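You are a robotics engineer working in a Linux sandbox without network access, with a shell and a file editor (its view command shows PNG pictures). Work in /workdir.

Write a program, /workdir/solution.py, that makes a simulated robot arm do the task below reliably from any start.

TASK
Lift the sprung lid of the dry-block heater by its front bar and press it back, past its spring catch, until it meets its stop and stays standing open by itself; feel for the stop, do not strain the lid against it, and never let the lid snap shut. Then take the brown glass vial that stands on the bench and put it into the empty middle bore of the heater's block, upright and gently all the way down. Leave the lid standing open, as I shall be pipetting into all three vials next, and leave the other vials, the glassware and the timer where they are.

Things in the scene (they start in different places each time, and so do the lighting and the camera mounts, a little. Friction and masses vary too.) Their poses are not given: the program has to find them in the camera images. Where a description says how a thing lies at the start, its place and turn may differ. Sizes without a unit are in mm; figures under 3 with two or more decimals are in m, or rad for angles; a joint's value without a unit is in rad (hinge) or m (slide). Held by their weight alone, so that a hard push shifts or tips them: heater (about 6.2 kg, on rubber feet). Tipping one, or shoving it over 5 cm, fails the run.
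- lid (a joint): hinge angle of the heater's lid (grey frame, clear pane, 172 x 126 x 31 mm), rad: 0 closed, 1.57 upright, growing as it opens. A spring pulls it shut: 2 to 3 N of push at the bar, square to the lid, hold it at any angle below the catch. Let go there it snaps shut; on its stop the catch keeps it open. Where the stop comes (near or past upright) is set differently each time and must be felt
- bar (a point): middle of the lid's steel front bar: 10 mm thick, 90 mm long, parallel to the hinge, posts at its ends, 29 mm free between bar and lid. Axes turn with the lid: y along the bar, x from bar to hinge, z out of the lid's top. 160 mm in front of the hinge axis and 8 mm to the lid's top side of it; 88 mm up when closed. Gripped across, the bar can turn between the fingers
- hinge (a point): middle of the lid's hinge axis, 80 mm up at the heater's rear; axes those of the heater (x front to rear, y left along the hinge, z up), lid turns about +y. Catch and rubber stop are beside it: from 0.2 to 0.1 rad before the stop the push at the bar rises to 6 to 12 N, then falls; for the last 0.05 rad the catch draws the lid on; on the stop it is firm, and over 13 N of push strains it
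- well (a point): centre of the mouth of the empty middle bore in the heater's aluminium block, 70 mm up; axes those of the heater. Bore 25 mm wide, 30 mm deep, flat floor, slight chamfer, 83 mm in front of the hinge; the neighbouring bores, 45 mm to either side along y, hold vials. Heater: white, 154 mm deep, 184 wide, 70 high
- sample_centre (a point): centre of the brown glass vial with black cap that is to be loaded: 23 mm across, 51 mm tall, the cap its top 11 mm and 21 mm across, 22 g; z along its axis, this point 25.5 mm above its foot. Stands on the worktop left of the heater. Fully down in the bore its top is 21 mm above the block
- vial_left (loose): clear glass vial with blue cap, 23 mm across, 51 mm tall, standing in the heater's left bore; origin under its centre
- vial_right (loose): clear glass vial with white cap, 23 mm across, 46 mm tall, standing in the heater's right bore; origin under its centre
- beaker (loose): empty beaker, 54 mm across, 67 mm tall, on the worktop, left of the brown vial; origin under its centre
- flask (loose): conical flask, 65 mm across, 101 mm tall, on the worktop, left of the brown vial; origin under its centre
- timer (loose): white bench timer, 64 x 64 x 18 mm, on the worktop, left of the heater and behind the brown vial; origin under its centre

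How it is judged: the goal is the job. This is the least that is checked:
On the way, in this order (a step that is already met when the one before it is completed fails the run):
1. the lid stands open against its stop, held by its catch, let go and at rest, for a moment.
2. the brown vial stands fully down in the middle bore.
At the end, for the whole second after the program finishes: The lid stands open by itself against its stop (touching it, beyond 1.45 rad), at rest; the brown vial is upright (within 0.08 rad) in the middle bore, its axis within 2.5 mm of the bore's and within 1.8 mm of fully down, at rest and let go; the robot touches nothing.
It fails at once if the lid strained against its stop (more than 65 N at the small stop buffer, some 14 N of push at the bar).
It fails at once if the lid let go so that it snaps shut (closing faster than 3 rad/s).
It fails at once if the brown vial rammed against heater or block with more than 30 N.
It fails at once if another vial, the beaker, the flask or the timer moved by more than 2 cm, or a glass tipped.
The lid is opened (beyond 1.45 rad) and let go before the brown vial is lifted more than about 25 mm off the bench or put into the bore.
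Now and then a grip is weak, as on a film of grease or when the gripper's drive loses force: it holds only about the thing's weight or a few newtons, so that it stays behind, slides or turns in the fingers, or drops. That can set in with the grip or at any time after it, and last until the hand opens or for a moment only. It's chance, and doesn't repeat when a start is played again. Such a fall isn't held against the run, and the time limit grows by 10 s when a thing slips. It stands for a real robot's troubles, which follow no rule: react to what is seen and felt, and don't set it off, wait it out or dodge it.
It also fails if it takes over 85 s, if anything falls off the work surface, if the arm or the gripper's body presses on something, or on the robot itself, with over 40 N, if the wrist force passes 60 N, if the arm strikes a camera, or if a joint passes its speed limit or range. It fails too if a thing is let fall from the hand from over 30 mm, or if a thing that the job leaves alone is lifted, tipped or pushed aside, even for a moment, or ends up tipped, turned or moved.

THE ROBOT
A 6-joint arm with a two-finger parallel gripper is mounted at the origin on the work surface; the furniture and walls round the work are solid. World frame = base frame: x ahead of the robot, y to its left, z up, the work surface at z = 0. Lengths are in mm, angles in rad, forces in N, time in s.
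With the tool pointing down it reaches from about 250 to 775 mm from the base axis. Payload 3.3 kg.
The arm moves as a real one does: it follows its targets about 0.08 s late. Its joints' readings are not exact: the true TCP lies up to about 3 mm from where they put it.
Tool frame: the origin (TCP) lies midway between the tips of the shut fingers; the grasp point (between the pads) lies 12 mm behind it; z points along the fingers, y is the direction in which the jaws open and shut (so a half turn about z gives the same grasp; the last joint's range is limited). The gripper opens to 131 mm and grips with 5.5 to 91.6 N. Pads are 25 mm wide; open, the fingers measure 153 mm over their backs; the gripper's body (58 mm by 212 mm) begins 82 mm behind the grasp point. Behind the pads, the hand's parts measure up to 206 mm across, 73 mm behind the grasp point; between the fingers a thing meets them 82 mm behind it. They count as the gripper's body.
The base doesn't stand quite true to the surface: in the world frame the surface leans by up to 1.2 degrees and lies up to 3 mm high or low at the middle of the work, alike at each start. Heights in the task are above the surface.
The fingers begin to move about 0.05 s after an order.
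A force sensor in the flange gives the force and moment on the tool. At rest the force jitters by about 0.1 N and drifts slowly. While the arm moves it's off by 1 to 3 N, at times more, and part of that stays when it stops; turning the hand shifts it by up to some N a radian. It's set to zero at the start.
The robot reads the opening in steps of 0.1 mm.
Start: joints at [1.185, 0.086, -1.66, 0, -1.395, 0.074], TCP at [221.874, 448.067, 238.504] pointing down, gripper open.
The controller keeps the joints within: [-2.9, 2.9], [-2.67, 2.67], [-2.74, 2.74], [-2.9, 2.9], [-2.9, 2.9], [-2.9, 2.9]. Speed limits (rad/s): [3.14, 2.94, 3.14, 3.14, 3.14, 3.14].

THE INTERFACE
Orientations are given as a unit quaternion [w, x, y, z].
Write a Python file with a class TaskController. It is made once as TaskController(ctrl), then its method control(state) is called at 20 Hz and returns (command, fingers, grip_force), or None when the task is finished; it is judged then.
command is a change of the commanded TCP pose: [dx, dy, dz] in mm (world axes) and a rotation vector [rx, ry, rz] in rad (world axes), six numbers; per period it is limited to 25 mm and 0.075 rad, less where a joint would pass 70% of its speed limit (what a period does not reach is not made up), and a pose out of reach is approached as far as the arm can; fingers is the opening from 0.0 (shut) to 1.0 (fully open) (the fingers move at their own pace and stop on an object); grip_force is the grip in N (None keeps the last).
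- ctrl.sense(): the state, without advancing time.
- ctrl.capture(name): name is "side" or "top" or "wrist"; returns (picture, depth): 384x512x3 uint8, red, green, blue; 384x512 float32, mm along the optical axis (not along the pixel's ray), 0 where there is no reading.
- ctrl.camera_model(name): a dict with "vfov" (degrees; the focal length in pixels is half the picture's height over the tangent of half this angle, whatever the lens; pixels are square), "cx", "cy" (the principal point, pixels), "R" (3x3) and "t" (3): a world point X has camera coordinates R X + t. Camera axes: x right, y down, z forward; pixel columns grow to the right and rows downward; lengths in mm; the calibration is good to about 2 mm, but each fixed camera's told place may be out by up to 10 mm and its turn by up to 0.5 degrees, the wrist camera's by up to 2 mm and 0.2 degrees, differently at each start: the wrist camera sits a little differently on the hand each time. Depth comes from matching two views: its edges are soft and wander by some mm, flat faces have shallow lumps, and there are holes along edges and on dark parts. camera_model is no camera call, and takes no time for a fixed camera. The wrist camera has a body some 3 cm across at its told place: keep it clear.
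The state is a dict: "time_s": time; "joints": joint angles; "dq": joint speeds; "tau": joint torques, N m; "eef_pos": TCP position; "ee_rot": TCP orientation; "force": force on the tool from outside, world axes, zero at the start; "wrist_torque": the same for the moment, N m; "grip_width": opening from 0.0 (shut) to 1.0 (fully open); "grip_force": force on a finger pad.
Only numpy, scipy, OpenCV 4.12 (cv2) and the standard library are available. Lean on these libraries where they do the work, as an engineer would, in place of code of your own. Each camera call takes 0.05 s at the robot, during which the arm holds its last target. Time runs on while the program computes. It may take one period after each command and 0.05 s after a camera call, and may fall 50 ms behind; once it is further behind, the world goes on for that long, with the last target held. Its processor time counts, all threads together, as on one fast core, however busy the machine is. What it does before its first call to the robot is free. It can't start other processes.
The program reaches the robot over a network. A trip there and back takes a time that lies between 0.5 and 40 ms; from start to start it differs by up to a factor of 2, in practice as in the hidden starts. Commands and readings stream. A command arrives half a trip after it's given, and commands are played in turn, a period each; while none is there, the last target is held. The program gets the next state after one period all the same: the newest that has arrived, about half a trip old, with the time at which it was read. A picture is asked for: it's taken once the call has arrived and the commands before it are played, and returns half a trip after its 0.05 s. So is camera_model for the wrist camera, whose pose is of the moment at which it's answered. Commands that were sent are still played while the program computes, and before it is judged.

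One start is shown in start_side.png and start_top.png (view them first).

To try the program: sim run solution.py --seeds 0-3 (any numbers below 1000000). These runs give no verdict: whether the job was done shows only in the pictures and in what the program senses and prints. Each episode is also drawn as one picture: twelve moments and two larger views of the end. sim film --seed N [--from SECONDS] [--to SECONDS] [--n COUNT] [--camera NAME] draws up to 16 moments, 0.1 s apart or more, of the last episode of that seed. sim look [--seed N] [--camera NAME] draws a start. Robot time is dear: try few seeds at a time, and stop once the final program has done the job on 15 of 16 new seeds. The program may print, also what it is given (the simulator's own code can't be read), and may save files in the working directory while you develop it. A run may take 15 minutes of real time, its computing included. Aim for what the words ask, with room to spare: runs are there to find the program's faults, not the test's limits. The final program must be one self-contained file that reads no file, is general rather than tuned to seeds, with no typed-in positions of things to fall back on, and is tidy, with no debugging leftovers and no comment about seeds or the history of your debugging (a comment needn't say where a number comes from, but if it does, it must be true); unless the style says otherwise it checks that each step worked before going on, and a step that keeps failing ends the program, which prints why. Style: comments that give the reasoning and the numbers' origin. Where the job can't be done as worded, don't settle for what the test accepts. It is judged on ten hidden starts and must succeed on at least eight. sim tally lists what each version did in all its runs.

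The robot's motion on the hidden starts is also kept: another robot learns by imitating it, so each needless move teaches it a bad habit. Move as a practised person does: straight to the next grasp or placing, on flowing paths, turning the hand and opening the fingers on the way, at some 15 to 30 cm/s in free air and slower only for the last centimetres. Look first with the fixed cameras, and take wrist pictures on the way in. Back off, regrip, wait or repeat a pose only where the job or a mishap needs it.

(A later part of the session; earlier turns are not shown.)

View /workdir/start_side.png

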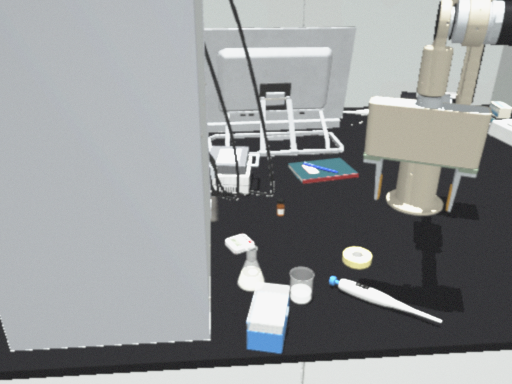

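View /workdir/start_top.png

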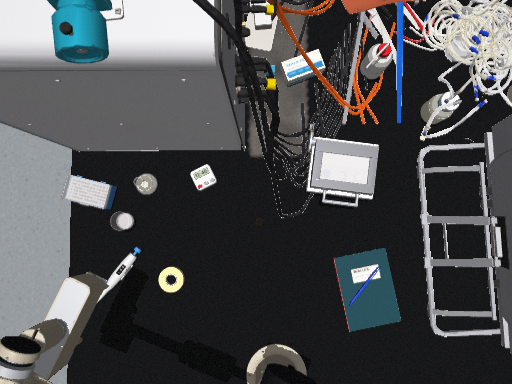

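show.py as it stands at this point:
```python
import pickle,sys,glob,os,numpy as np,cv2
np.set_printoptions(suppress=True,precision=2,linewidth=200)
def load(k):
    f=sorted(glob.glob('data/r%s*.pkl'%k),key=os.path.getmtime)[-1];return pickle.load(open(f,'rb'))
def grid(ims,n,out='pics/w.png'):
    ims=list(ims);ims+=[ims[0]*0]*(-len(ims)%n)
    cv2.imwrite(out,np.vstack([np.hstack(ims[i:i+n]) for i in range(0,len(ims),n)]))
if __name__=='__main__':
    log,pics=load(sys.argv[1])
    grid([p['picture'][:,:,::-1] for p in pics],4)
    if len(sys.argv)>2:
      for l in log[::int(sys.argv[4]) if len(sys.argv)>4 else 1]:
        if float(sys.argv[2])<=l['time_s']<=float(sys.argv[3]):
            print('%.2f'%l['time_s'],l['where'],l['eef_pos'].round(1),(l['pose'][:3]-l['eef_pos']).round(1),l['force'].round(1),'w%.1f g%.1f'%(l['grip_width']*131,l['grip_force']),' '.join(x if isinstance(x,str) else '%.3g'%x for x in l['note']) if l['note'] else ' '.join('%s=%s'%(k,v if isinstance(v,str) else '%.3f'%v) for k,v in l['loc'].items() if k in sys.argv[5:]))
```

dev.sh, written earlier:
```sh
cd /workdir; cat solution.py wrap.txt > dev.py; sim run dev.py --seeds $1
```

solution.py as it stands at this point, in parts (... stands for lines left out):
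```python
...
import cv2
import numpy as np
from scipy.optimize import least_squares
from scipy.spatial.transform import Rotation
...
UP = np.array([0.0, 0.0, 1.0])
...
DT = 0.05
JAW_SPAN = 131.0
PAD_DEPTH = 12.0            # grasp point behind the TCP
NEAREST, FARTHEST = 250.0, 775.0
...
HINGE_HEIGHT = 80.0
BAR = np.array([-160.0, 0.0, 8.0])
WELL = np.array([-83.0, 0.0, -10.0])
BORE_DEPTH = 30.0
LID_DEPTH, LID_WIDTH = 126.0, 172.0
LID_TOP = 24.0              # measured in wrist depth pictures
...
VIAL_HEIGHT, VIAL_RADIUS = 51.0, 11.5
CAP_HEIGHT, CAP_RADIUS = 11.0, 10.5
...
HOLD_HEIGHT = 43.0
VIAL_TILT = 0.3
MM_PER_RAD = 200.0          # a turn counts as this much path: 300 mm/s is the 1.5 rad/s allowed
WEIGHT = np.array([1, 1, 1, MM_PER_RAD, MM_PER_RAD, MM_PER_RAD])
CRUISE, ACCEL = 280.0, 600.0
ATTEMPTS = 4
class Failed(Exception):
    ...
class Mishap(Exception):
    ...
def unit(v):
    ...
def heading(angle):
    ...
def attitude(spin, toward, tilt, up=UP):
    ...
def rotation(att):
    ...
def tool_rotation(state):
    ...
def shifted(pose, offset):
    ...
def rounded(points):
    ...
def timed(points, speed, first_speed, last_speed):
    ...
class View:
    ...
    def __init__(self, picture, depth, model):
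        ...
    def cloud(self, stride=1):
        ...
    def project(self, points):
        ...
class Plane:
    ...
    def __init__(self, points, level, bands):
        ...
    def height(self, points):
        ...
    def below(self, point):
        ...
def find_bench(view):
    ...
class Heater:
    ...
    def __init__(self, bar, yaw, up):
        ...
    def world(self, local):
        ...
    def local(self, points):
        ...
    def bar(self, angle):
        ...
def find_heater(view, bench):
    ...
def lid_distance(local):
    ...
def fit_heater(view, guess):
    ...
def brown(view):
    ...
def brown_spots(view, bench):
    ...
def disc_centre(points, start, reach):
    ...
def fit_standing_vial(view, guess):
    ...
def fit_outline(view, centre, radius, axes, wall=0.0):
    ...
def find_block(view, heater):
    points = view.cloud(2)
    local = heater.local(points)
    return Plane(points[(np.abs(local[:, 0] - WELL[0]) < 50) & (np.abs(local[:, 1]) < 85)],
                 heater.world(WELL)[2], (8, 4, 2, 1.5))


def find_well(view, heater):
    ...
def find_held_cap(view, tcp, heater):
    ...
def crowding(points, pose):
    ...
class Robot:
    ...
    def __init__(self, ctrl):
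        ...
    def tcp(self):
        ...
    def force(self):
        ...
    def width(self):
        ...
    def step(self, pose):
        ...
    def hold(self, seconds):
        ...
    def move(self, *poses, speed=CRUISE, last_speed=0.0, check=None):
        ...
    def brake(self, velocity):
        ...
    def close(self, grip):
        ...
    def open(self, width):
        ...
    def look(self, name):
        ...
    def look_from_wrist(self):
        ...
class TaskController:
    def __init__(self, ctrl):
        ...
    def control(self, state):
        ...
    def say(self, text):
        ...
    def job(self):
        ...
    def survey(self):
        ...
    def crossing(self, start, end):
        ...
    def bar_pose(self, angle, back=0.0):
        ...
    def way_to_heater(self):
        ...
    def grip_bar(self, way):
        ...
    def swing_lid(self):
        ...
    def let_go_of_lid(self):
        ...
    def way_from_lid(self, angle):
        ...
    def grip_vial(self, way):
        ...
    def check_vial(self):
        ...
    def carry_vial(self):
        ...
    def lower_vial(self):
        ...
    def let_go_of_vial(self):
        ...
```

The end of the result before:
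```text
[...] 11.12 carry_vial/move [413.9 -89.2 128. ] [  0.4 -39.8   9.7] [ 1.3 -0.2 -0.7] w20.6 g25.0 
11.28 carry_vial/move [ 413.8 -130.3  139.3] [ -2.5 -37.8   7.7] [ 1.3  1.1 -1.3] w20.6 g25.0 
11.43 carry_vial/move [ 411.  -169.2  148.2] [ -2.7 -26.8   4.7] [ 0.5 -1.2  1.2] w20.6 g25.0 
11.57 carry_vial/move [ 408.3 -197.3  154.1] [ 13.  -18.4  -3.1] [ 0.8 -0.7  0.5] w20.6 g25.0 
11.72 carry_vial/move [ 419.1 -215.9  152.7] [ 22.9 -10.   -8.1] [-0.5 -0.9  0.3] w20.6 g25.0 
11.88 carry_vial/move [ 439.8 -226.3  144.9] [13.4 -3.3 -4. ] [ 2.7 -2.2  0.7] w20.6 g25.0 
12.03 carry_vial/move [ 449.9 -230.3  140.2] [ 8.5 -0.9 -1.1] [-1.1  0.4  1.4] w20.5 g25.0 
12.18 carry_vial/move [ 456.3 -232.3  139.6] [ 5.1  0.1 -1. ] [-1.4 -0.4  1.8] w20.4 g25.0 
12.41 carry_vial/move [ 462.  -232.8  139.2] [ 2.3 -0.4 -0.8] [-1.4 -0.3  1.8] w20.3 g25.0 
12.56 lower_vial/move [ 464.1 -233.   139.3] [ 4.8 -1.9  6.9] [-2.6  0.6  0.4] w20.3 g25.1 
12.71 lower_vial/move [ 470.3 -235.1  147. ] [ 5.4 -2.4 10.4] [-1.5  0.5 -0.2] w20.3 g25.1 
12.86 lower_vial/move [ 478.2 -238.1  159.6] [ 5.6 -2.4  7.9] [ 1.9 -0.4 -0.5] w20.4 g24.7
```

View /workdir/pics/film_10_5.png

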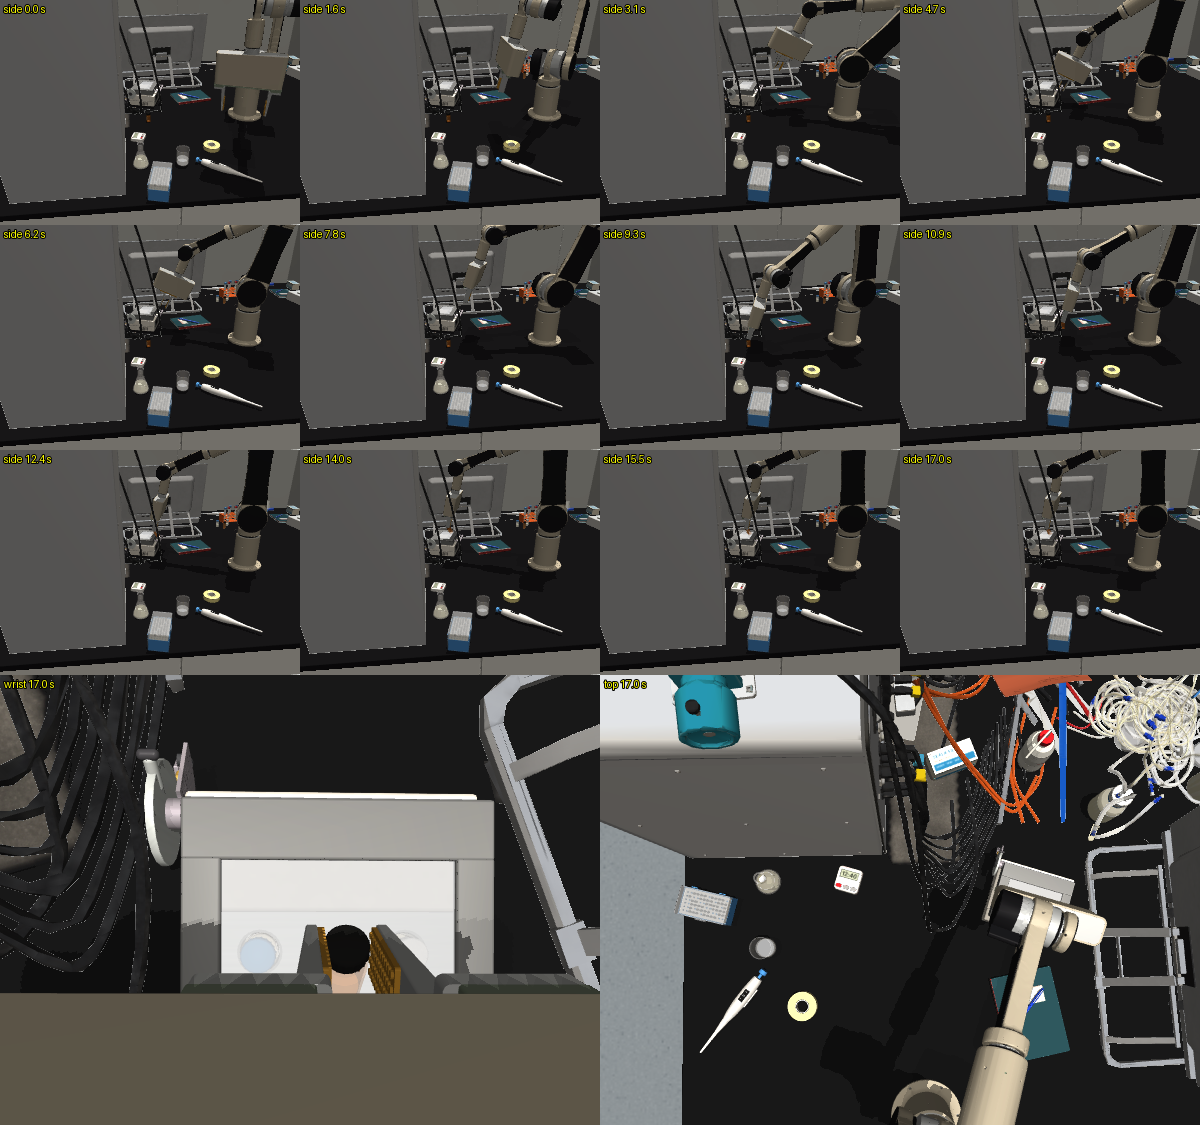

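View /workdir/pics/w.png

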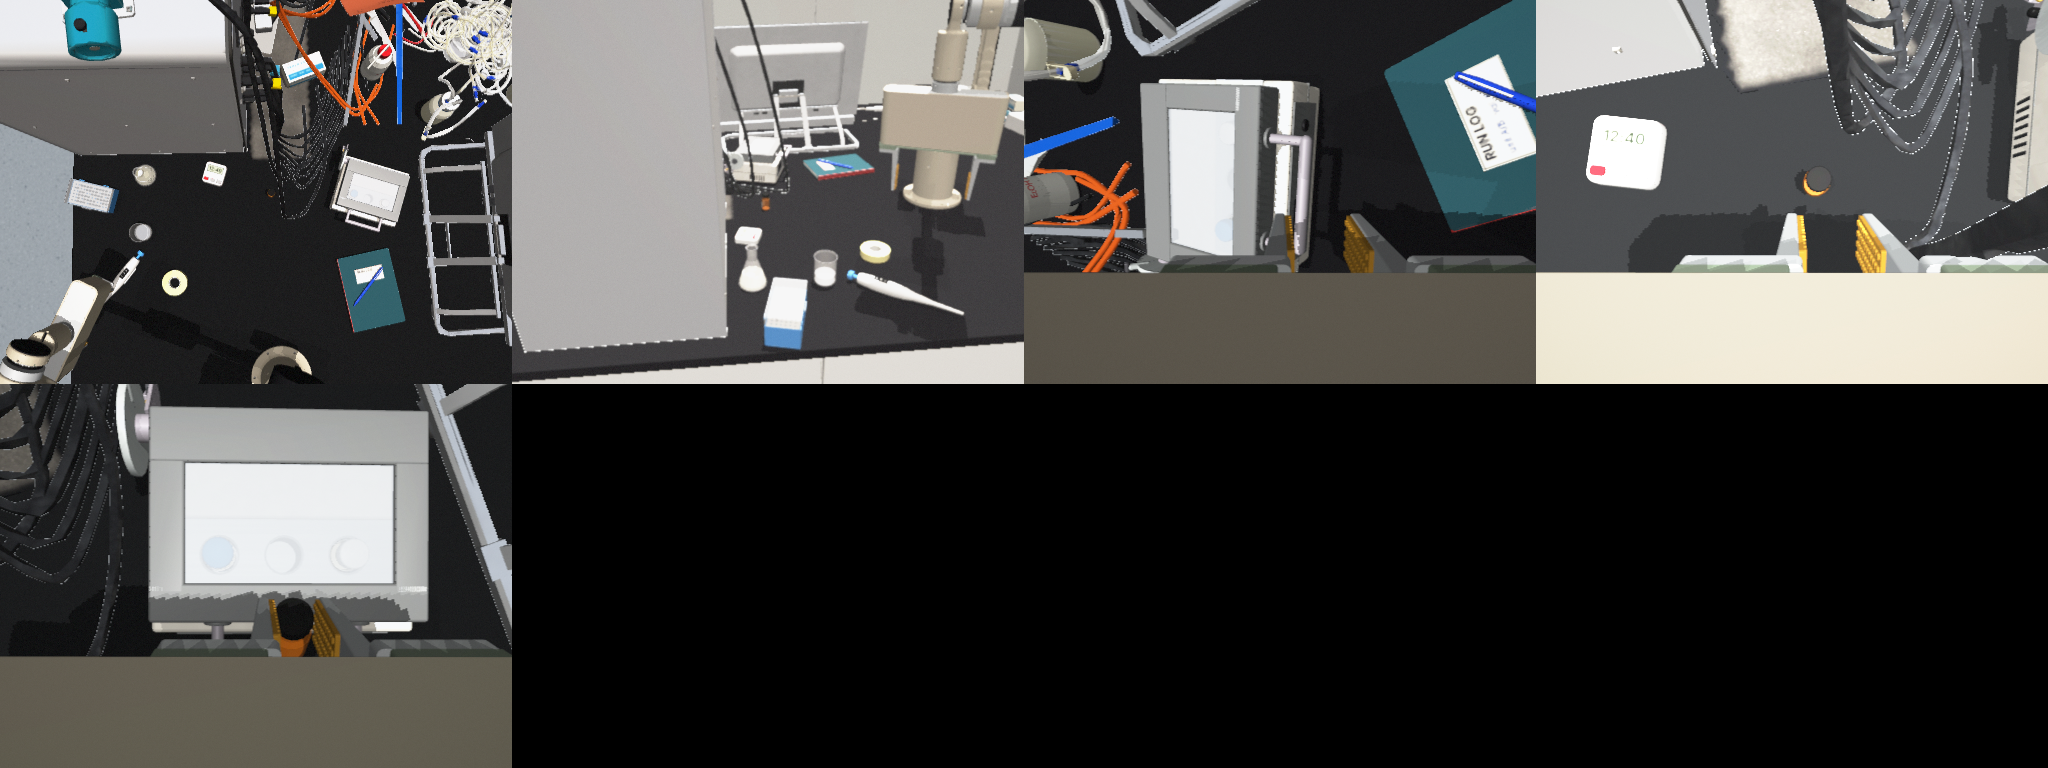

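```bash
cd /workdir; python3 - <<'E'
s=open('solution.py').read()
s=s.replace('''    return Plane(points[(np.abs(local[:, 0] - WELL[0]) < 50) & (np.abs(local[:, 1]) < 85)],
                 heater.world(WELL)[2], (8, 4, 2, 1.5))
''','''    block = Plane(points[(np.abs(local[:, 0] - WELL[0]) < 50) & (np.abs(local[:, 1]) < 85)],
                  heater.world(WELL)[2], (8, 4, 2, 1.5))
    if block.up @ heater.up < np.cos(0.04) or abs(block.height(heater.world(WELL))) > 6:
        raise Mishap("the wrist camera does not see the heater's block")
    return block
''')
open('solution.py','w').write(s)
E
sh dev.sh 5; python3 show.py '' 4.8 12.5 | grep -v grip_vial | cut -c1-140; python3 show.py '' 12 40 | grep -E "lower|let_go_of_vial"| cut -c1-160
```

View /workdir/pics/w.png

```text
seed 5: ran (19.45 s)
  peaks (forces smoothed over 0.04 s; joint_speed as a share of its limit): {'wrist_N': 49.48, 'joint_speed': 0.35}
  printed:
    lane 414.7781551737991 vial [522.34035765  19.87814855   0.        ]
     12.8 s  stop felt at 1.84 rad; catch 10.3 N drawn
    spin -0.19999999999999996 foot [518.6167582   19.79055805  -0.62391688]
    width 20.509818569903953 [0.34744712 0.25913212 0.85677586]
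     18.1 s  stopped: the vial is not between the fingers
    saved r67507_21721
seed 5 drawn, picture: /workdir/pics/film_11_5.png
1 run
4.80 grip_bar/hold [ 426.5 -222.9   81.8] [ 0.8 -0.5 -1.5] [-0.2 -2.8 -0.3] w27.9 g0.0 
4.85 grip_bar/close/hold [ 426.9 -223.    81.5] [ 0.3 -0.4 -1.1] [-0.4 -2.5  0.1] w27.9 g0.0 
4.90 grip_bar/close/hold [ 427.2 -223.1   81.2] [ 0.1 -0.3 -0.8] [-0.1 -2.6  0.1] w27.9 g0.0 
4.95 grip_bar/close/hold [ 427.3 -223.1   81. ] [-0.  -0.3 -0.7] [-0.4 -2.4  0.3] w26.3 g0.0 
5.00 grip_bar/close/hold [ 427.3 -223.1   81. ] [-0.  -0.3 -0.6] [-0.4 -2.7  0.5] w18.5 g0.0 
5.05 grip_bar/close/hold [ 426.8 -222.9   80.6] [ 0.5 -0.5 -0.2] [-15.7   0.3  -6.2] w9.4 g20.0 
5.10 swing_lid [ 426.8 -222.9   80.6] [ 0.6 -0.5  0.6] [-12.5   0.4   0.8] w9.4 g20.0 0.005 0.713 40 0.713 lift
5.15 swing_lid [ 426.8 -222.9   80.5] [ 0.8 -0.5  2.2] [-11.9   0.1   1.6] w9.4 g20.0 0.015 -0.059 40 -0.059 lift
5.20 swing_lid [ 426.8 -222.9   80.5] [ 1.1 -0.5  4.6] [-12.2  -0.2   1.2] w9.4 g20.0 0.03 0.433 40 0.433 lift
5.25 swing_lid [ 426.7 -222.9   80.5] [ 1.7 -0.6  7.8] [-7.2 -1.7  0.7] w9.4 g20.0 0.05 0.376 40 0.376 lift
5.30 swing_lid [ 426.7 -222.9   80.8] [ 2.5 -0.7 11.4] [-3.5 -2.7 -2.5] w9.4 g20.0 0.075 3.04 40 3.04 lift
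5.35 swing_lid [ 426.7 -222.8   82.3] [ 3.4 -0.9 14.6] [-3.3 -3.4 -3.4] w9.4 g20.0 0.105 3.92 40 3.92 lift
5.40 swing_lid [ 426.9 -222.8   85.1] [ 4.6 -1.1 17.2] [-4.5 -3.9 -4.1] w9.4 g20.0 0.14 4.8 40 4.8 lift
5.45 swing_lid [ 427.3 -222.8   89.2] [ 6.  -1.4 19.3] [-8.  -3.7 -4. ] w9.4 g20.0 0.18 5.73 40 5.73 lift
5.50 swing_lid [ 427.8 -222.9   94. ] [ 7.6 -1.7 21.2] [-11.5  -3.3  -2. ] w9.4 g20.0 0.225 5.02 39.9 5.02 lift
5.55 swing_lid [ 428.5 -223.1   99.4] [ 9.2 -2.1 22.6] [-13.3  -3.6  -2.1] w9.4 g20.0 0.27 6.14 39.9 6.14 lift
5.60 swing_lid [ 429.5 -223.2  105.2] [10.8 -2.6 23.3] [-13.8  -4.2  -1.8] w9.4 g20.0 0.315 6.41 39.9 6.41 lift
5.65 swing_lid [ 430.8 -223.6  111.9] [12.4 -2.9 22.9] [-18.2  -3.8  -2.2] w9.4 g20.0 0.36 9.06 39.9 9.06 lift
5.70 swing_lid [ 432.8 -224.1  119.9] [13.6 -3.2 21.3] [-22.9  -1.6   3.8] w9.4 g20.0 0.405 6.66 39.9 6.66 lift
5.75 swing_lid [ 435.1 -224.8  127.5] [14.7 -3.4 19.7] [-29.    2.6   7.8] w9.4 g20.0 0.45 7.58 39.9 7.58 lift
5.80 swing_lid [ 437.5 -225.4  134.2] [16.  -3.7 18.9] [-34.5   2.6  12.2] w9.6 g20.0 0.495 8.04 39.9 8.04 lift
5.85 swing_lid [ 440.5 -226.3  140.6] [17.  -3.9 18.3] [-31.6   2.4  13.2] w9.4 g20.0 0.54 7.08 39.9 7.08 lift
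5.90 swing_lid [ 444.3 -227.4  147. ] [17.3 -4.  17.4] [-31.6   2.3  13.2] w9.4 g20.0 0.585 8.53 39.9 8.53 lift
5.95 swing_lid [ 448.4 -228.6  153.4] [17.6 -4.  16.4] [-31.8   2.6  14.8] w9.4 g20.0 0.63 8.96 40 8.96 lift
6.00 swing_lid [ 452.5 -229.8  159.6] [18.1 -4.1 15.3] [-32.1   2.8  16.8] w9.4 g20.0 0.675 9.18 40 9.18 lift
6.05 swing_lid [ 456.7 -231.1  165.6] [18.8 -4.2 14.2] [-33.5   3.6  20.3] w9.4 g20.0 0.72 9.37 40 9.37 lift
6.10 swing_lid [ 461.  -232.4  171.4] [19.5 -4.4 13. ] [-33.3   5.7  22.3] w9.4 g20.0 0.765 9.99 40 9.99 lift
6.15 swing_lid [ 465.9 -233.8  177.2] [19.9 -4.5 11.7] [-34.    6.1  25.6] w9.4 g20.0 0.81 10.2 40 10.2 lift
6.20 swing_lid [ 471.2 -235.5  182.9] [20.  -4.4 10.1] [-36.2   5.8  29.8] w9.4 g20.0 0.855 11.2 40 11.2 lift
6.25 swing_lid [ 476.9 -237.2  188.4] [19.9 -4.3  8.4] [-32.6   5.7  30.2] w9.4 g20.1 0.899 10.1 40.2 10.1 lift
6.30 swing_lid [ 482.7 -239.   193.7] [19.1 -4.1  6.3] [-33.4   6.4  31.8] w9.4 g20.1 0.939 12 40.2 12 lift
6.35 swing_lid [ 488.9 -240.9  198.8] [17.6 -3.6  4. ] [-28.1   5.3  34.4] w9.4 g20.0 0.975 7.78 40 7.78 lift
6.40 swing_lid [ 495.3 -242.8  203.5] [15.4 -3.   1.6] [-28.8   6.   39.1] w9.2 g40.0 1.01 8 80 8 lift
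6.45 swing_lid [ 502.  -244.7  207.2] [12.7 -2.2 -0.2] [-3.1 -1.6  1.6] w10.2 g2.1 1.04 1.5 4.11 1.5 lift
6.50 swing_lid [ 509.5 -246.8  209. ] [ 8.6 -1.3 -0.4] [ 0.4 -3.6  1.8] w11.5 g1.7 1.06 -2 3.43 -2 lift
6.55 swing_lid [ 513.7 -247.7  209.7] [ 7.6 -1.4  0.2] [-2.5 -3.1  2.2] w11.8 g1.7 1.09 0.523 3.43 0.523 lift
6.60 swing_lid [ 516.8 -248.4  210.5] [ 7.4 -1.6  0.7] [-2.6 -2.1  2. ] w12.0 g1.7 1.11 0.972 3.44 0.972 lift
6.65 swing_lid [ 520.2 -249.2  211.6] [ 6.8 -1.6  0.5] [-1.3 -2.4  3.2] w12.0 g1.7 1.12 -0.613 3.35 -0.613 lift
6.70 swing_lid [ 523.5 -250.1  212.9] [ 5.9 -1.4  0. ] [-2.3 -2.1  3.9] w12.1 g1.6 1.14 0.263 3.25 0.263 lift
6.75 swing_lid [ 526.8 -251.1  214.1] [ 4.8 -1.2 -0.4] [-1.4 -3.8  3.1] w12.1 g1.6 1.16 -0.769 3.12 -0.769 lift
6.80 swing_lid [ 529.4 -251.9  214.8] [ 4.1 -1.  -0.5] [-1.8 -3.1  2.4] w12.1 g1.5 1.17 0.0756 2.99 0.0756 lift
6.85 swing_lid [ 531.2 -252.4  215.3] [ 4.1 -1.  -0.5] [-1.3 -2.3  1.6] w12.1 g1.5 1.18 0.0933 2.94 0.0933 lift
6.90 swing_lid [ 532.6 -252.8  215.7] [ 4.3 -1.1 -0.4] [-2.2 -2.4  1.7] w12.1 g1.5 1.19 0.884 2.92 0.884 lift
6.95 swing_lid [ 534.1 -253.2  216.1] [ 4.2 -1.1 -0.4] [-1.6 -1.8  1.7] w12.1 g1.4 1.2 0.486 2.88 0.486 lift
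7.00 swing_lid [ 535.7 -253.7  216.5] [ 4.  -1.1 -0.5] [-1.5 -2.2  2.2] w12.1 g1.4 1.21 0.232 2.83 2.83 lift
7.05 swing_lid [ 537.3 -254.2  216.8] [ 3.7 -1.  -0.4] [-1.7 -2.5  2.3] w12.1 g1.4 1.22 0.31 2.78 2.84 lift
7.10 swing_lid [ 538.7 -254.7  217. ] [ 3.6 -1.  -0.3] [-1.8 -2.6  2.3] w12.1 g1.4 1.23 0.355 2.74 2.82 lift
7.15 swing_lid [ 540.  -255.1  217.2] [ 3.7 -1.  -0.2] [-2.2 -2.3  2.4] w12.1 g1.4 1.24 0.834 2.71 3.26 lift
7.20 swing_lid [ 541.3 -255.5  217.4] [ 3.8 -1.  -0. ] [-2.2 -2.   2.5] w12.1 g1.3 1.25 0.965 2.68 3.35 lift
7.25 swing_lid [ 542.6 -255.8  217.5] [ 3.8 -1.1  0.1] [-1.7 -2.9  2.8] w12.1 g1.3 1.26 0.101 2.64 2.53 lift
7.30 swing_lid [ 543.9 -256.3  217.8] [ 3.8 -1.   0.1] [-1.8 -2.6  2.1] w12.1 g1.3 1.27 0.481 2.59 2.86 lift
7.35 swing_lid [ 545.3 -256.7  218. ] [ 3.8 -1.   0.1] [-1.5 -2.2  2.1] w12.1 g1.3 1.27 0.357 2.55 2.64 lift
7.40 swing_lid [ 546.6 -257.2  218.3] [ 3.8 -1.   0.1] [-1.2 -3.2  2.2] w12.1 g1.3 1.28 -0.254 2.51 2.13 lift
7.45 swing_lid [ 548.  -257.6  218.5] [ 3.8 -1.   0.1] [-1.7 -2.8  1.8] w12.1 g1.2 1.29 0.45 2.47 2.74 lift
7.50 swing_lid [ 549.3 -258.   218.7] [ 3.8 -1.   0.1] [-0.6 -2.5  2. ] w12.1 g1.2 1.3 -0.56 2.44 1.82 lift
7.55 swing_lid [ 550.7 -258.4  218.9] [ 3.8 -1.1  0.2] [-2.  -2.8  1.8] w12.1 g1.2 1.31 0.755 2.4 3.04 lift
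7.60 swing_lid [ 552.1 -258.8  219.1] [ 3.8 -1.1  0.1] [-1.4 -2.9  1.3] w12.1 g1.2 1.32 0.272 2.35 2.47 lift
7.65 swing_lid [ 553.4 -259.2  219.3] [ 3.8 -1.2  0.1] [-1.4 -2.9  1.6] w12.1 g1.1 1.33 0.198 2.29 2.35 lift
7.70 swing_lid [ 554.8 -259.6  219.5] [ 3.8 -1.2  0.1] [-1.4 -3.4  1.5] w12.1 g1.1 1.34 0.0736 2.22 2.22 lift
7.75 swing_lid [ 556.2 -260.   219.7] [ 3.8 -1.3  0.1] [-1.3 -2.6  1.3] w12.1 g1.1 1.35 0.322 2.17 2.44 lift
7.80 swing_lid [ 557.5 -260.4  219.9] [ 3.8 -1.3  0.1] [-1.5 -2.6  1.9] w12.1 g1.1 1.36 0.411 2.11 2.5 lift
7.85 swing_lid [ 558.9 -260.8  220. ] [ 3.8 -1.3  0. ] [-1.2 -3.4  0.7] w12.1 g1.0 1.36 0.0633 2.06 2.14 lift
7.90 swing_lid [ 560.3 -261.2  220.2] [ 3.8 -1.4  0. ] [-0.8 -2.5  1.3] w12.1 g1.0 1.37 -0.102 2.02 1.99 lift
7.95 swing_lid [ 561.7 -261.6  220.3] [ 3.8 -1.4 -0. ] [-1.1 -2.5  1. ] w12.1 g1.0 1.38 0.184 1.98 2.28 lift
8.00 swing_lid [ 563.  -262.   220.5] [ 3.8 -1.4 -0. ] [-0.7 -2.5  0.7] w12.1 g1.0 1.39 -0.169 1.94 1.92 lift
8.05 swing_lid [ 564.4 -262.4  220.6] [ 3.8 -1.5 -0.1] [-0.4 -2.5  0.9] w12.1 g1.0 1.4 -0.415 1.92 1.68 lift
8.10 swing_lid [ 565.8 -262.9  220.7] [ 3.8 -1.5 -0.1] [-1.1 -2.3  1.1] w12.1 g0.9 1.41 0.232 1.89 2.31 lift
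8.15 swing_lid [ 567.2 -263.3  220.8] [ 3.7 -1.5 -0.2] [-1.  -2.9  1.2] w12.1 g0.9 1.42 -0.0259 1.85 2 lift
8.20 swing_lid [ 568.5 -263.7  220.9] [ 3.7 -1.5 -0.2] [-1.4 -2.5  0.9] w12.1 g0.9 1.43 0.483 1.81 2.48 lift
8.25 swing_lid [ 569.9 -264.2  220.9] [ 3.7 -1.5 -0.2] [-0.9 -1.9  1.1] w12.1 g0.9 1.44 0.199 1.81 2.08 lift
8.30 swing_lid [ 571.3 -264.6  221. ] [ 3.7 -1.5 -0.3] [-0.8 -2.3  1.3] w12.1 g0.9 1.45 0.0175 1.84 1.9 lift
8.35 swing_lid [ 572.7 -265.1  221.1] [ 3.7 -1.5 -0.3] [-0.5 -2.3  1.3] w12.1 g0.9 1.45 -0.235 1.83 1.65 lift
8.40 swing_lid [ 574.  -265.5  221.1] [ 3.7 -1.5 -0.4] [-0.6 -2.4  0.6] w12.1 g0.9 1.46 -0.152 1.86 1.73 lift
8.45 swing_lid [ 575.4 -265.9  221.1] [ 3.7 -1.5 -0.4] [-0.6 -2.1  1.1] w12.1 g0.9 1.47 -0.088 1.86 1.79 lift
8.50 swing_lid [ 576.8 -266.4  221.2] [ 3.7 -1.5 -0.5] [-0.8 -2.2  1.4] w12.1 g0.9 1.48 0.157 1.88 2.04 lift
8.55 swing_lid [ 578.2 -266.9  221.2] [ 3.7 -1.5 -0.6] [-0.5 -1.8  1.3] w12.1 g0.9 1.49 -0.0513 1.89 1.89 lift
8.60 swing_lid [ 579.5 -267.3  221.2] [ 3.7 -1.5 -0.6] [-0.8 -1.6  1.8] w12.1 g1.0 1.5 0.366 1.9 2.25 lift
8.65 swing_lid [ 580.9 -267.8  221.1] [ 3.7 -1.5 -0.7] [-0.3 -2.   1.6] w12.1 g1.0 1.51 -0.253 1.91 1.63 lift
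8.70 swing_lid [ 582.3 -268.2  221.1] [ 3.7 -1.5 -0.7] [-0.  -2.7  1.6] w12.1 g1.0 1.52 -0.749 1.91 1.2 lift
8.75 swing_lid [ 583.7 -268.6  221. ] [ 3.7 -1.5 -0.7] [-0.2 -2.5  1.7] w12.1 g1.0 1.53 -0.466 1.91 1.48 lift
8.80 swing_lid [ 585.  -269.1  221. ] [ 3.7 -1.5 -0.8] [-0.5 -2.   1.9] w12.1 g1.0 1.54 0.00929 1.9 1.9 lift
8.85 swing_lid [ 586.4 -269.6  220.9] [ 3.7 -1.5 -0.8] [-0.8 -2.8  2. ] w12.1 g0.9 1.54 0.0149 1.89 1.91 lift
8.90 swing_lid [ 587.8 -270.   220.8] [ 3.7 -1.5 -0.8] [-0.6 -2.5  1.9] w12.1 g0.9 1.55 -0.0929 1.88 1.85 lift
8.95 swing_lid [ 589.1 -270.5  220.6] [ 3.7 -1.5 -0.9] [-1. -2.  2.] w12.1 g0.9 1.56 0.489 1.87 2.43 lift
9.00 swing_lid [ 590.5 -270.9  220.5] [ 3.7 -1.5 -0.9] [-0.9 -2.7  1.8] w12.1 g0.9 1.57 0.223 1.86 2.17 lift
9.05 swing_lid [ 591.8 -271.4  220.3] [ 3.7 -1.5 -0.9] [-0.9 -2.3  1.9] w12.1 g0.9 1.58 0.342 1.84 2.29 lift
9.10 swing_lid [ 593.2 -271.8  220.2] [ 3.7 -1.5 -0.9] [-1.5 -2.5  2. ] w12.1 g0.9 1.59 0.873 1.83 2.77 lift
9.15 swing_lid [ 594.5 -272.3  220. ] [ 3.7 -1.5 -1. ] [-0.7 -2.3  2.5] w12.1 g0.9 1.6 0.26 1.82 2.14 lift
9.20 swing_lid [ 595.9 -272.7  219.8] [ 3.7 -1.5 -1. ] [-0.5 -2.7  1.8] w12.1 g0.9 1.61 -0.101 1.8 1.78 lift
9.25 swing_lid [ 597.2 -273.2  219.6] [ 3.7 -1.5 -1. ] [-0.7 -2.5  2.1] w12.1 g0.9 1.62 0.213 1.79 2.09 lift
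9.30 swing_lid [ 598.6 -273.6  219.4] [ 3.7 -1.5 -1.1] [-0.8 -2.6  2.1] w12.1 g0.9 1.63 0.239 1.81 1.87 lift
9.35 swing_lid [ 599.9 -274.1  219.2] [ 3.7 -1.5 -1.1] [-0.6 -2.1  2.6] w12.1 g1.1 1.63 0.369 2.23 2.23 lift
9.40 swing_lid [ 601.2 -274.5  219. ] [ 3.8 -1.5 -1.2] [-1.7 -1.9  2.3] w12.1 g1.4 1.64 1.37 2.86 3 lift
9.45 swing_lid [ 602.4 -274.9  218.8] [ 3.9 -1.6 -1.2] [-2.9 -1.8  3.3] w12.1 g1.8 1.65 2.79 3.59 4.36 lift
9.50 swing_lid [ 603.7 -275.3  218.6] [ 4.  -1.6 -1.3] [-3.5 -2.1  4. ] w12.1 g2.3 1.66 3.41 4.56 4.98 lift
9.55 swing_lid [ 604.9 -275.7  218.4] [ 4.1 -1.6 -1.4] [-4.6 -1.2  5. ] w12.1 g2.8 1.67 4.94 5.51 6.49 lift
9.60 swing_lid [ 606.1 -276.2  218.2] [ 4.2 -1.6 -1.5] [-4.8 -1.6  6.2] w12.1 g3.0 1.68 5.29 5.95 6.79 lift
9.65 swing_lid [ 607.4 -276.6  218. ] [ 4.3 -1.6 -1.6] [-5.2 -1.   6.9] w12.1 g3.3 1.69 5.99 6.57 7.48 lift
9.70 swing_lid [ 608.6 -277.   217.7] [ 4.4 -1.7 -1.7] [-6.  -0.3  7. ] w12.1 g3.8 1.7 7.09 7.55 8.58 lift
9.75 swing_lid [ 609.7 -277.4  217.5] [ 4.6 -1.7 -1.8] [-7.2 -0.6  7.8] w12.1 g4.2 1.71 8.31 8.38 9.46 lift
9.80 swing_lid [ 610.9 -277.8  217.2] [ 4.8 -1.7 -2. ] [-8.1 -0.2  9.3] w12.1 g4.6 1.72 9.69 9.26 10.6 lift
9.85 swing_lid [ 612.  -278.2  217. ] [ 4.9 -1.8 -2.1] [-9.2  0.5 10.1] w12.1 g5.2 1.72 11.2 10.3 12 lift
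9.90 swing_lid [ 613.5 -278.6  216.7] [ 3.8 -1.5 -1.9] [-2.6 -0.1  4.2] w12.1 g2.0 1.73 3.43 4.07 4.09 crest
9.95 swing_lid [ 615.1 -279.1  216. ] [ 2.5 -1.1 -1.3] [ 1.2 -3.2  0.3] w12.1 g0.0 1.73 -2 0 -1.34 drawn
10.00 swing_lid [ 616.3 -279.5  215.3] [ 1.6 -0.8 -0.6] [ 1.3 -3.3  0.3] w12.0 g0.0 1.73 -2.14 0 -1.48 drawn
10.05 swing_lid [ 616.9 -279.7  214.6] [ 1.2 -0.7 -0.1] [ 1.4 -3.3  0.4] w12.0 g0.0 1.73 -2.19 0.00342 -1.53 drawn
10.10 swing_lid [ 617.2 -279.8  214.4] [ 1.2 -0.7  0. ] [ 3.2 -3.4  0.9] w12.0 g1.0 1.73 -3.72 2.07 -3.06 drawn
10.15 swing_lid [ 617.4 -279.8  214.5] [ 1.3 -0.8 -0.1] [ 3.6 -3.8 -1.6] w12.1 g1.0 1.74 -4.82 2.07 -4.16 drawn
10.20 swing_lid [ 617.7 -279.9  214.5] [ 1.4 -0.8 -0.2] [ 3.6 -3.9 -2.1] w12.1 g1.1 1.74 -5.05 2.29 -4.38 drawn
10.25 swing_lid [ 618.1 -280.   214.5] [ 1.2 -0.8 -0.3] [ 3.4 -4.1 -1.8] w12.1 g1.0 1.74 -4.83 2.04 -4.16 drawn
10.30 swing_lid [ 618.5 -280.1  214.6] [ 1.1 -0.7 -0.5] [ 3.1 -3.8 -1.9] w12.1 g0.9 1.74 -4.53 1.83 -3.87 drawn
10.35 swing_lid [ 618.8 -280.3  214.6] [ 1.  -0.7 -0.6] [ 2.8 -3.4 -1.1] w12.1 g0.8 1.74 -3.86 1.63 -3.19 drawn
10.40 swing_lid [ 619.2 -280.4  214.6] [ 0.9 -0.6 -0.7] [ 2.6 -3.6 -1.1] w12.1 g0.7 1.75 -3.73 1.42 -3.07 drawn
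10.45 swing_lid [ 619.6 -280.6  214.5] [ 0.9 -0.6 -0.7] [ 2.3 -3.  -0.9] w12.0 g0.6 1.75 -3.3 1.23 -2.63 drawn
10.50 swing_lid [ 619.9 -280.7  214.5] [ 0.8 -0.6 -0.7] [ 2.3 -2.6 -0.7] w12.0 g0.5 1.75 -3.07 1.01 -2.41 drawn
10.55 swing_lid [ 620.2 -280.8  214.4] [ 0.8 -0.6 -0.7] [ 2.  -2.9 -0.5] w12.0 g0.4 1.75 -2.84 0.839 -2.18 drawn
10.60 swing_lid [ 620.6 -281.   214.3] [ 0.8 -0.5 -0.7] [ 1.7 -3.  -0.5] w12.0 g0.3 1.75 -2.62 0.659 -1.95 drawn
10.65 swing_lid [ 620.9 -281.1  214.2] [ 0.7 -0.5 -0.8] [ 1.5 -2.9 -0.4] w12.0 g0.2 1.76 -2.34 0.449 -1.67 drawn
10.70 swing_lid [ 621.2 -281.2  214.1] [ 0.7 -0.5 -0.8] [ 1.1 -3.3  0.2] w12.0 g0.1 1.76 -1.99 0.241 -1.32 drawn
10.75 swing_lid [ 621.6 -281.3  214. ] [ 0.6 -0.5 -0.8] [ 1.3 -3.2  0.3] w12.0 g0.0 1.76 -2.03 0.0479 -1.37 drawn
10.80 swing_lid [ 621.9 -281.4  214. ] [ 0.6 -0.4 -0.8] [ 1.2 -3.2  0.4] w12.0 g0.0 1.76 -1.92 0 -1.25 drawn
10.85 swing_lid [ 622.2 -281.6  213.8] [ 0.6 -0.4 -0.8] [ 1.2 -3.1  0.6] w12.0 g0.0 1.76 -1.79 0 -1.12 drawn
10.90 swing_lid [ 622.5 -281.7  213.7] [ 0.5 -0.4 -0.8] [ 0.7 -3.3  0.4] w12.0 g0.0 1.77 -1.47 0 -0.803 drawn
10.95 swing_lid [ 622.9 -281.8  213.6] [ 0.5 -0.4 -0.8] [ 1.2 -3.1  0.5] w12.0 g0.0 1.77 -1.87 0 -1.2 drawn
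11.00 swing_lid [ 623.2 -281.9  213.5] [ 0.4 -0.3 -0.7] [ 1.1 -3.2  0.3] w12.0 g0.0 1.77 -1.91 0 -1.25 drawn
11.05 swing_lid [ 623.5 -282.   213.4] [ 0.4 -0.3 -0.7] [ 1.4 -3.2  0.6] w12.0 g0.0 1.77 -2 0 -1.33 drawn
11.10 swing_lid [ 623.9 -282.2  213.3] [ 0.4 -0.3 -0.8] [ 1.3 -3.   0.1] w12.0 g0.0 1.77 -2.01 0 -1.35 drawn
11.15 swing_lid [ 624.2 -282.3  213.2] [ 0.3 -0.3 -0.7] [ 1.2 -3.2 -0.1] w12.0 g0.0 1.78 -2.12 0 -1.46 drawn
11.20 swing_lid [ 624.5 -282.4  213.1] [ 0.3 -0.2 -0.7] [ 1.3 -3.1  0.1] w12.0 g0.0 1.78 -2.14 0 -1.47 drawn
11.25 swing_lid [ 624.8 -282.5  213. ] [ 0.2 -0.2 -0.7] [ 1.1 -3.1  0.3] w12.0 g0.0 1.78 -1.89 0 -1.22 drawn
11.30 swing_lid [ 625.2 -282.7  212.9] [ 0.2 -0.2 -0.8] [ 0.9 -2.8  0.5] w12.0 g0.1 1.78 -1.5 0.237 -0.832 drawn
11.35 swing_lid [ 625.5 -282.8  212.8] [ 0.2 -0.2 -0.8] [ 0.9 -2.9  0.5] w12.0 g0.3 1.78 -1.54 0.533 -0.873 drawn
11.40 swing_lid [ 625.8 -282.9  212.8] [ 0.2 -0.2 -0.8] [ 0.5 -2.4  0.4] w12.0 g0.4 1.79 -1.08 0.8 -0.41 drawn
11.45 swing_lid [ 626.1 -283.   212.7] [ 0.1 -0.2 -0.8] [-0.2 -2.9  1. ] w12.0 g0.5 1.79 -0.374 1.06 0.291 drawn
11.50 swing_lid [ 626.4 -283.   212.6] [ 0.2 -0.3 -0.8] [-0.3 -3.4  0.7] w12.0 g0.5 1.79 -0.548 1.07 0.117 drawn
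11.55 swing_lid [ 626.5 -282.9  212.5] [ 0.3 -0.4 -0.8] [-0.  -3.3  0.9] w12.0 g0.5 1.79 -0.672 1.07 -0.0065 drawn
11.60 swing_lid [ 626.7 -283.   212.3] [ 0.4 -0.4 -0.8] [-0.5 -2.7  1.2] w12.0 g0.6 1.79 -0.00288 1.19 0.662 drawn
11.65 swing_lid [ 626.9 -283.1  212.2] [ 0.5 -0.5 -0.8] [ 0.1 -2.9  1.5] w12.0 g0.6 1.8 -0.5 1.21 0.165 drawn
11.70 swing_lid [ 627.2 -283.1  212.1] [ 0.5 -0.5 -0.8] [ 0.2 -2.9  1.3] w12.0 g0.4 1.8 -0.62 0.837 0.0454 drawn
11.75 swing_lid [ 627.5 -283.2  212. ] [ 0.4 -0.5 -0.8] [-0.4 -3.3  0.7] w12.0 g0.4 1.8 -0.453 0.81 0.212 drawn
11.80 swing_lid [ 627.8 -283.3  211.8] [ 0.5 -0.5 -0.7] [-0.4 -3.3  0.9] w12.0 g0.4 1.8 -0.332 0.827 0.333 drawn
11.85 swing_lid [ 628.  -283.4  211.7] [ 0.5 -0.5 -0.7] [-0.2 -3.1  1.2] w12.0 g0.5 1.8 -0.323 0.904 0.342 drawn
11.90 swing_lid [ 628.2 -283.5  211.6] [ 0.6 -0.5 -0.7] [-0.1 -3.2  1.1] w12.0 g0.5 1.81 -0.519 1.01 0.146 drawn
11.95 swing_lid [ 628.5 -283.6  211.5] [ 0.6 -0.5 -0.7] [-0.1 -2.8  0.6] w12.0 g0.4 1.81 -0.531 0.864 0.134 drawn
12.00 swing_lid [ 628.8 -283.7  211.4] [ 0.6 -0.5 -0.7] [ 0.4 -2.8  0.9] w12.0 g0.4 1.81 -0.895 0.749 -0.23 drawn
12.05 swing_lid [ 629.1 -283.8  211.3] [ 0.6 -0.5 -0.7] [ 0.4 -2.6  1. ] w12.0 g0.4 1.81 -0.742 0.785 -0.0764 drawn
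12.10 swing_lid [ 629.3 -283.9  211.2] [ 0.6 -0.5 -0.7] [ 0.3 -2.6  1. ] w12.0 g0.4 1.81 -0.717 0.889 -0.0516 drawn
12.15 swing_lid [ 629.6 -283.9  211. ] [ 0.6 -0.6 -0.7] [ 0.3 -2.7  1.3] w12.0 g0.4 1.82 -0.582 0.833 0.0837 drawn
12.20 swing_lid [ 629.9 -284.1  210.9] [ 0.6 -0.5 -0.7] [ 0.6 -2.7  1.1] w12.0 g0.4 1.82 -0.932 0.859 -0.267 drawn
12.25 swing_lid [ 630.1 -284.2  210.8] [ 0.7 -0.5 -0.7] [ 0.4 -2.5  1.1] w12.0 g0.5 1.82 -0.735 1.02 -0.0694 drawn
12.30 swing_lid [ 630.4 -284.2  210.7] [ 0.7 -0.6 -0.7] [-0.4 -2.3  1.1] w12.0 g0.6 1.82 0.0933 1.25 0.759 drawn
12.35 swing_lid [ 630.6 -284.3  210.6] [ 0.7 -0.6 -0.8] [-0.6 -2.3  1.3] w12.0 g0.7 1.82 0.302 1.47 0.968 drawn
12.40 swing_lid [ 630.9 -284.4  210.6] [ 0.8 -0.5 -0.8] [-0.5 -2.5  2. ] w12.0 g0.8 1.83 0.385 1.69 1.05 drawn
12.45 swing_lid [ 631.1 -284.5  210.4] [ 0.8 -0.6 -0.8] [-0.7 -2.4  1.7] w12.1 g1.0 1.83 0.449 1.95 1.11 drawn
12.50 swing_lid [ 631.4 -284.6  210.3] [ 0.8 -0.6 -0.8] [-1.  -2.1  2. ] w12.1 g1.1 1.83 0.959 2.19 1.62 drawn
```

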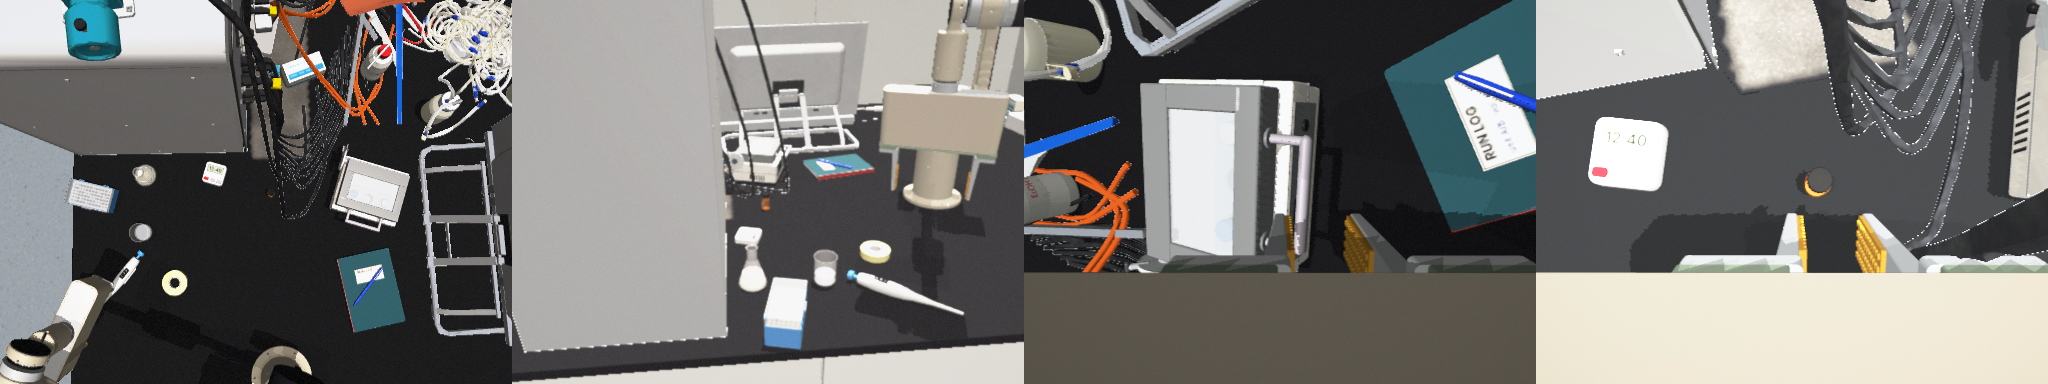

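```bash
cd /workdir; python3 show.py '' 12.5 13.3;python3 show.py '' 16.9 19; sim film --seed 5 --from 17.2 --to 19.4 --n 12 --camera wrist
```

```text
12.50 swing_lid [ 631.4 -284.6  210.3] [ 0.8 -0.6 -0.8] [-1.  -2.1  2. ] w12.1 g1.1 1.83 0.959 2.19 1.62 drawn
12.55 swing_lid [ 631.7 -284.7  210.2] [ 0.8 -0.6 -0.8] [-1.3 -2.2  1.9] w12.1 g1.2 1.83 1.17 2.3 1.84 drawn
12.60 swing_lid [ 631.9 -284.8  210.1] [ 0.8 -0.5 -0.9] [-1.4 -1.9  2.6] w12.1 g1.3 1.83 1.64 2.55 2.3 drawn
12.65 swing_lid [ 632.2 -284.9  210. ] [ 0.9 -0.5 -0.8] [-1.7 -2.1  2.9] w12.1 g1.4 1.84 1.92 2.85 2.58 drawn
12.70 swing_lid [ 632.5 -285.   209.9] [ 0.9 -0.6 -0.9] [-2.  -1.8  3. ] w12.1 g1.6 1.84 2.3 3.14 2.97 drawn
12.75 swing_lid/hold [ 632.7 -285.1  209.8] [ 0.6 -0.4 -0.7] [-2.3 -1.5  3.4] w12.1 g1.6 
12.80 swing_lid/hold [ 633.  -285.2  209.7] [ 0.3 -0.3 -0.6] [-2.2 -1.6  3.7] w12.1 g1.8 
12.85 swing_lid/hold [ 633.2 -285.3  209.6] [ 0.1 -0.2 -0.5] [-2.6 -1.4  3.8] w12.1 g1.9 
12.90 swing_lid/hold [ 633.3 -285.3  209.5] [ 0.  -0.2 -0.4] [-3.  -1.4  3.6] w12.1 g1.9 
12.95 let_go_of_lid/open/hold [ 633.3 -285.3  209.4] [ 0.  -0.2 -0.4] [-2.9 -1.4  3.6] w12.1 g1.9 
13.00 let_go_of_lid/open/hold [ 633.3 -285.3  209.4] [ 0.  -0.2 -0.4] [-2.6 -1.6  3.6] w12.1 g1.9 
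13.05 let_go_of_lid/open/hold [ 633.3 -285.3  209.4] [-0.  -0.2 -0.4] [-1.  -2.1  2.2] w13.7 g1.1 
13.10 let_go_of_lid/open/hold [ 633.4 -285.4  209.4] [-0.  -0.2 -0.4] [ 0.8 -3.   0.4] w21.3 g0.0 
13.15 let_go_of_lid/hold [ 633.4 -285.4  209.4] [-0.  -0.2 -0.4] [ 0.7 -3.1  0.4] w25.7 g0.0 
13.20 let_go_of_lid/hold [ 633.4 -285.4  209.4] [-0.  -0.2 -0.4] [ 1.1 -3.2  0.2] w27.2 g0.0 
13.25 grip_vial/move [ 633.4 -285.4  209.4] [-0.1 -0.1  0.9] [ 0.8 -3.4  0.3] w27.7 g0.0 
13.30 grip_vial/move [ 633.4 -285.3  209.4] [-0.3 -0.   2.8] [ 1.  -3.3  0.4] w27.9 g0.0 
16.93 grip_vial/move [509.8  22.5  73.8] [  7.   -2.1 -16.6] [ 1.3 -1.   0.3] w42.0 g0.0 
16.98 grip_vial/move [512.3  22.1  66.5] [  4.9  -1.8 -13.3] [ 2.3 -0.7  1. ] w42.0 g0.0 
17.02 grip_vial/move [514.4  21.9  60.5] [  3.1  -1.7 -10.4] [ 1.  -0.2  1.3] w42.0 g0.0 
17.07 grip_vial/move [516.2  21.8  56. ] [ 1.7 -1.6 -8.3] [ 2.1 -0.7  0.1] w42.0 g0.0 
17.12 grip_vial/move [517.3  21.6  52.6] [ 0.7 -1.5 -6.8] [ 2.  -1.5  0.6] w42.0 g0.0 
17.18 grip_vial/move [517.9  21.4  50. ] [ 0.3 -1.4 -5.7] [ 2.1 -0.8  0.2] w42.0 g0.0 
17.23 grip_vial/move [518.2  21.2  48.1] [ 0.1 -1.2 -4.4] [ 1.6 -0.6  0. ] w42.0 g0.0 
17.27 grip_vial/move [518.5  21.   46.5] [-0.1 -1.  -3.5] [ 1.5 -0.7  0.8] w42.0 g0.0 
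17.32 grip_vial/move [518.6  20.8  45.4] [-0.2 -0.8 -3. ] [ 0.8 -0.6  0.8] w42.0 g0.0 
17.38 grip_vial/hold [518.7  20.6  44.6] [-0.3 -0.7 -2.2] [ 1.  -0.6  0.7] w42.0 g0.0 
17.43 grip_vial/hold [518.8  20.5  44. ] [-0.4 -0.5 -1.6] [ 0.9 -0.7  0.5] w42.0 g0.0 
17.48 grip_vial/close/hold [518.9  20.5  43.6] [-0.5 -0.5 -1.2] [ 1.1 -0.6  0. ] w42.0 g0.0 
17.52 grip_vial/close/hold [518.8  20.4  43.3] [-0.4 -0.4 -0.9] [ 1.  -0.8  0.4] w42.0 g0.0 
17.57 grip_vial/close/hold [518.8  20.3  43.3] [-0.4 -0.3 -0.9] [ 1.  -0.8  0.3] w40.3 g0.0 
17.62 grip_vial/close/hold [518.8  20.3  43.2] [-0.4 -0.3 -0.9] [ 1.1 -0.8  0. ] w32.6 g0.0 
17.68 grip_vial/close/hold [518.8  20.3  43.2] [-0.4 -0.3 -0.9] [ 1.  -0.6 -0.2] w22.3 g2.1 
17.73 grip_vial/close/hold [518.8  20.2  43.2] [-0.4 -0.3 -0.9] [ 1.  -0.7  0.5] w20.5 g25.0 
17.77 carry_vial/move [518.8  20.2  43.2] [-0.3 -0.3  0.4] [ 1.2 -0.5  0.4] w20.5 g25.0 
17.82 carry_vial/move [518.8  20.2  43.2] [-0.4 -0.3  2.3] [ 0.9 -0.5  0.6] w20.5 g25.0 
17.88 carry_vial/move [518.8  20.2  43.2] [-0.3 -0.3  6.1] [ 1.1 -0.9  0.2] w20.4 g14.0 
17.93 carry_vial/move [518.8  20.2  43.2] [-0.3 -0.3 11.4] [ 1.2 -0.7  0.9] w20.9 g3.4 
17.98 carry_vial/move [517.9  19.9  43.6] [ 0.5  0.1 17.8] [ 2.4 -0.4 -0.9] w20.9 g2.5 
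18.02 carry_vial/move [515.6  19.   45.3] [ 2.1  0.5 24.4] [ 1.6 -0.  -0.7] w20.9 g2.4 
18.07 carry_vial/move [514.2  18.7  49.7] [ 1.2 -0.5 29. ] [ 1.  -1.1 -2. ] w18.9 g0.0 
18.12  [514.2  18.8  57.1] [ 1.1 -0.6 21.6] [ 1.7 -0.4 -0.5] w6.7 g0.0 
picture: /workdir/pics/part_0_5.png
```

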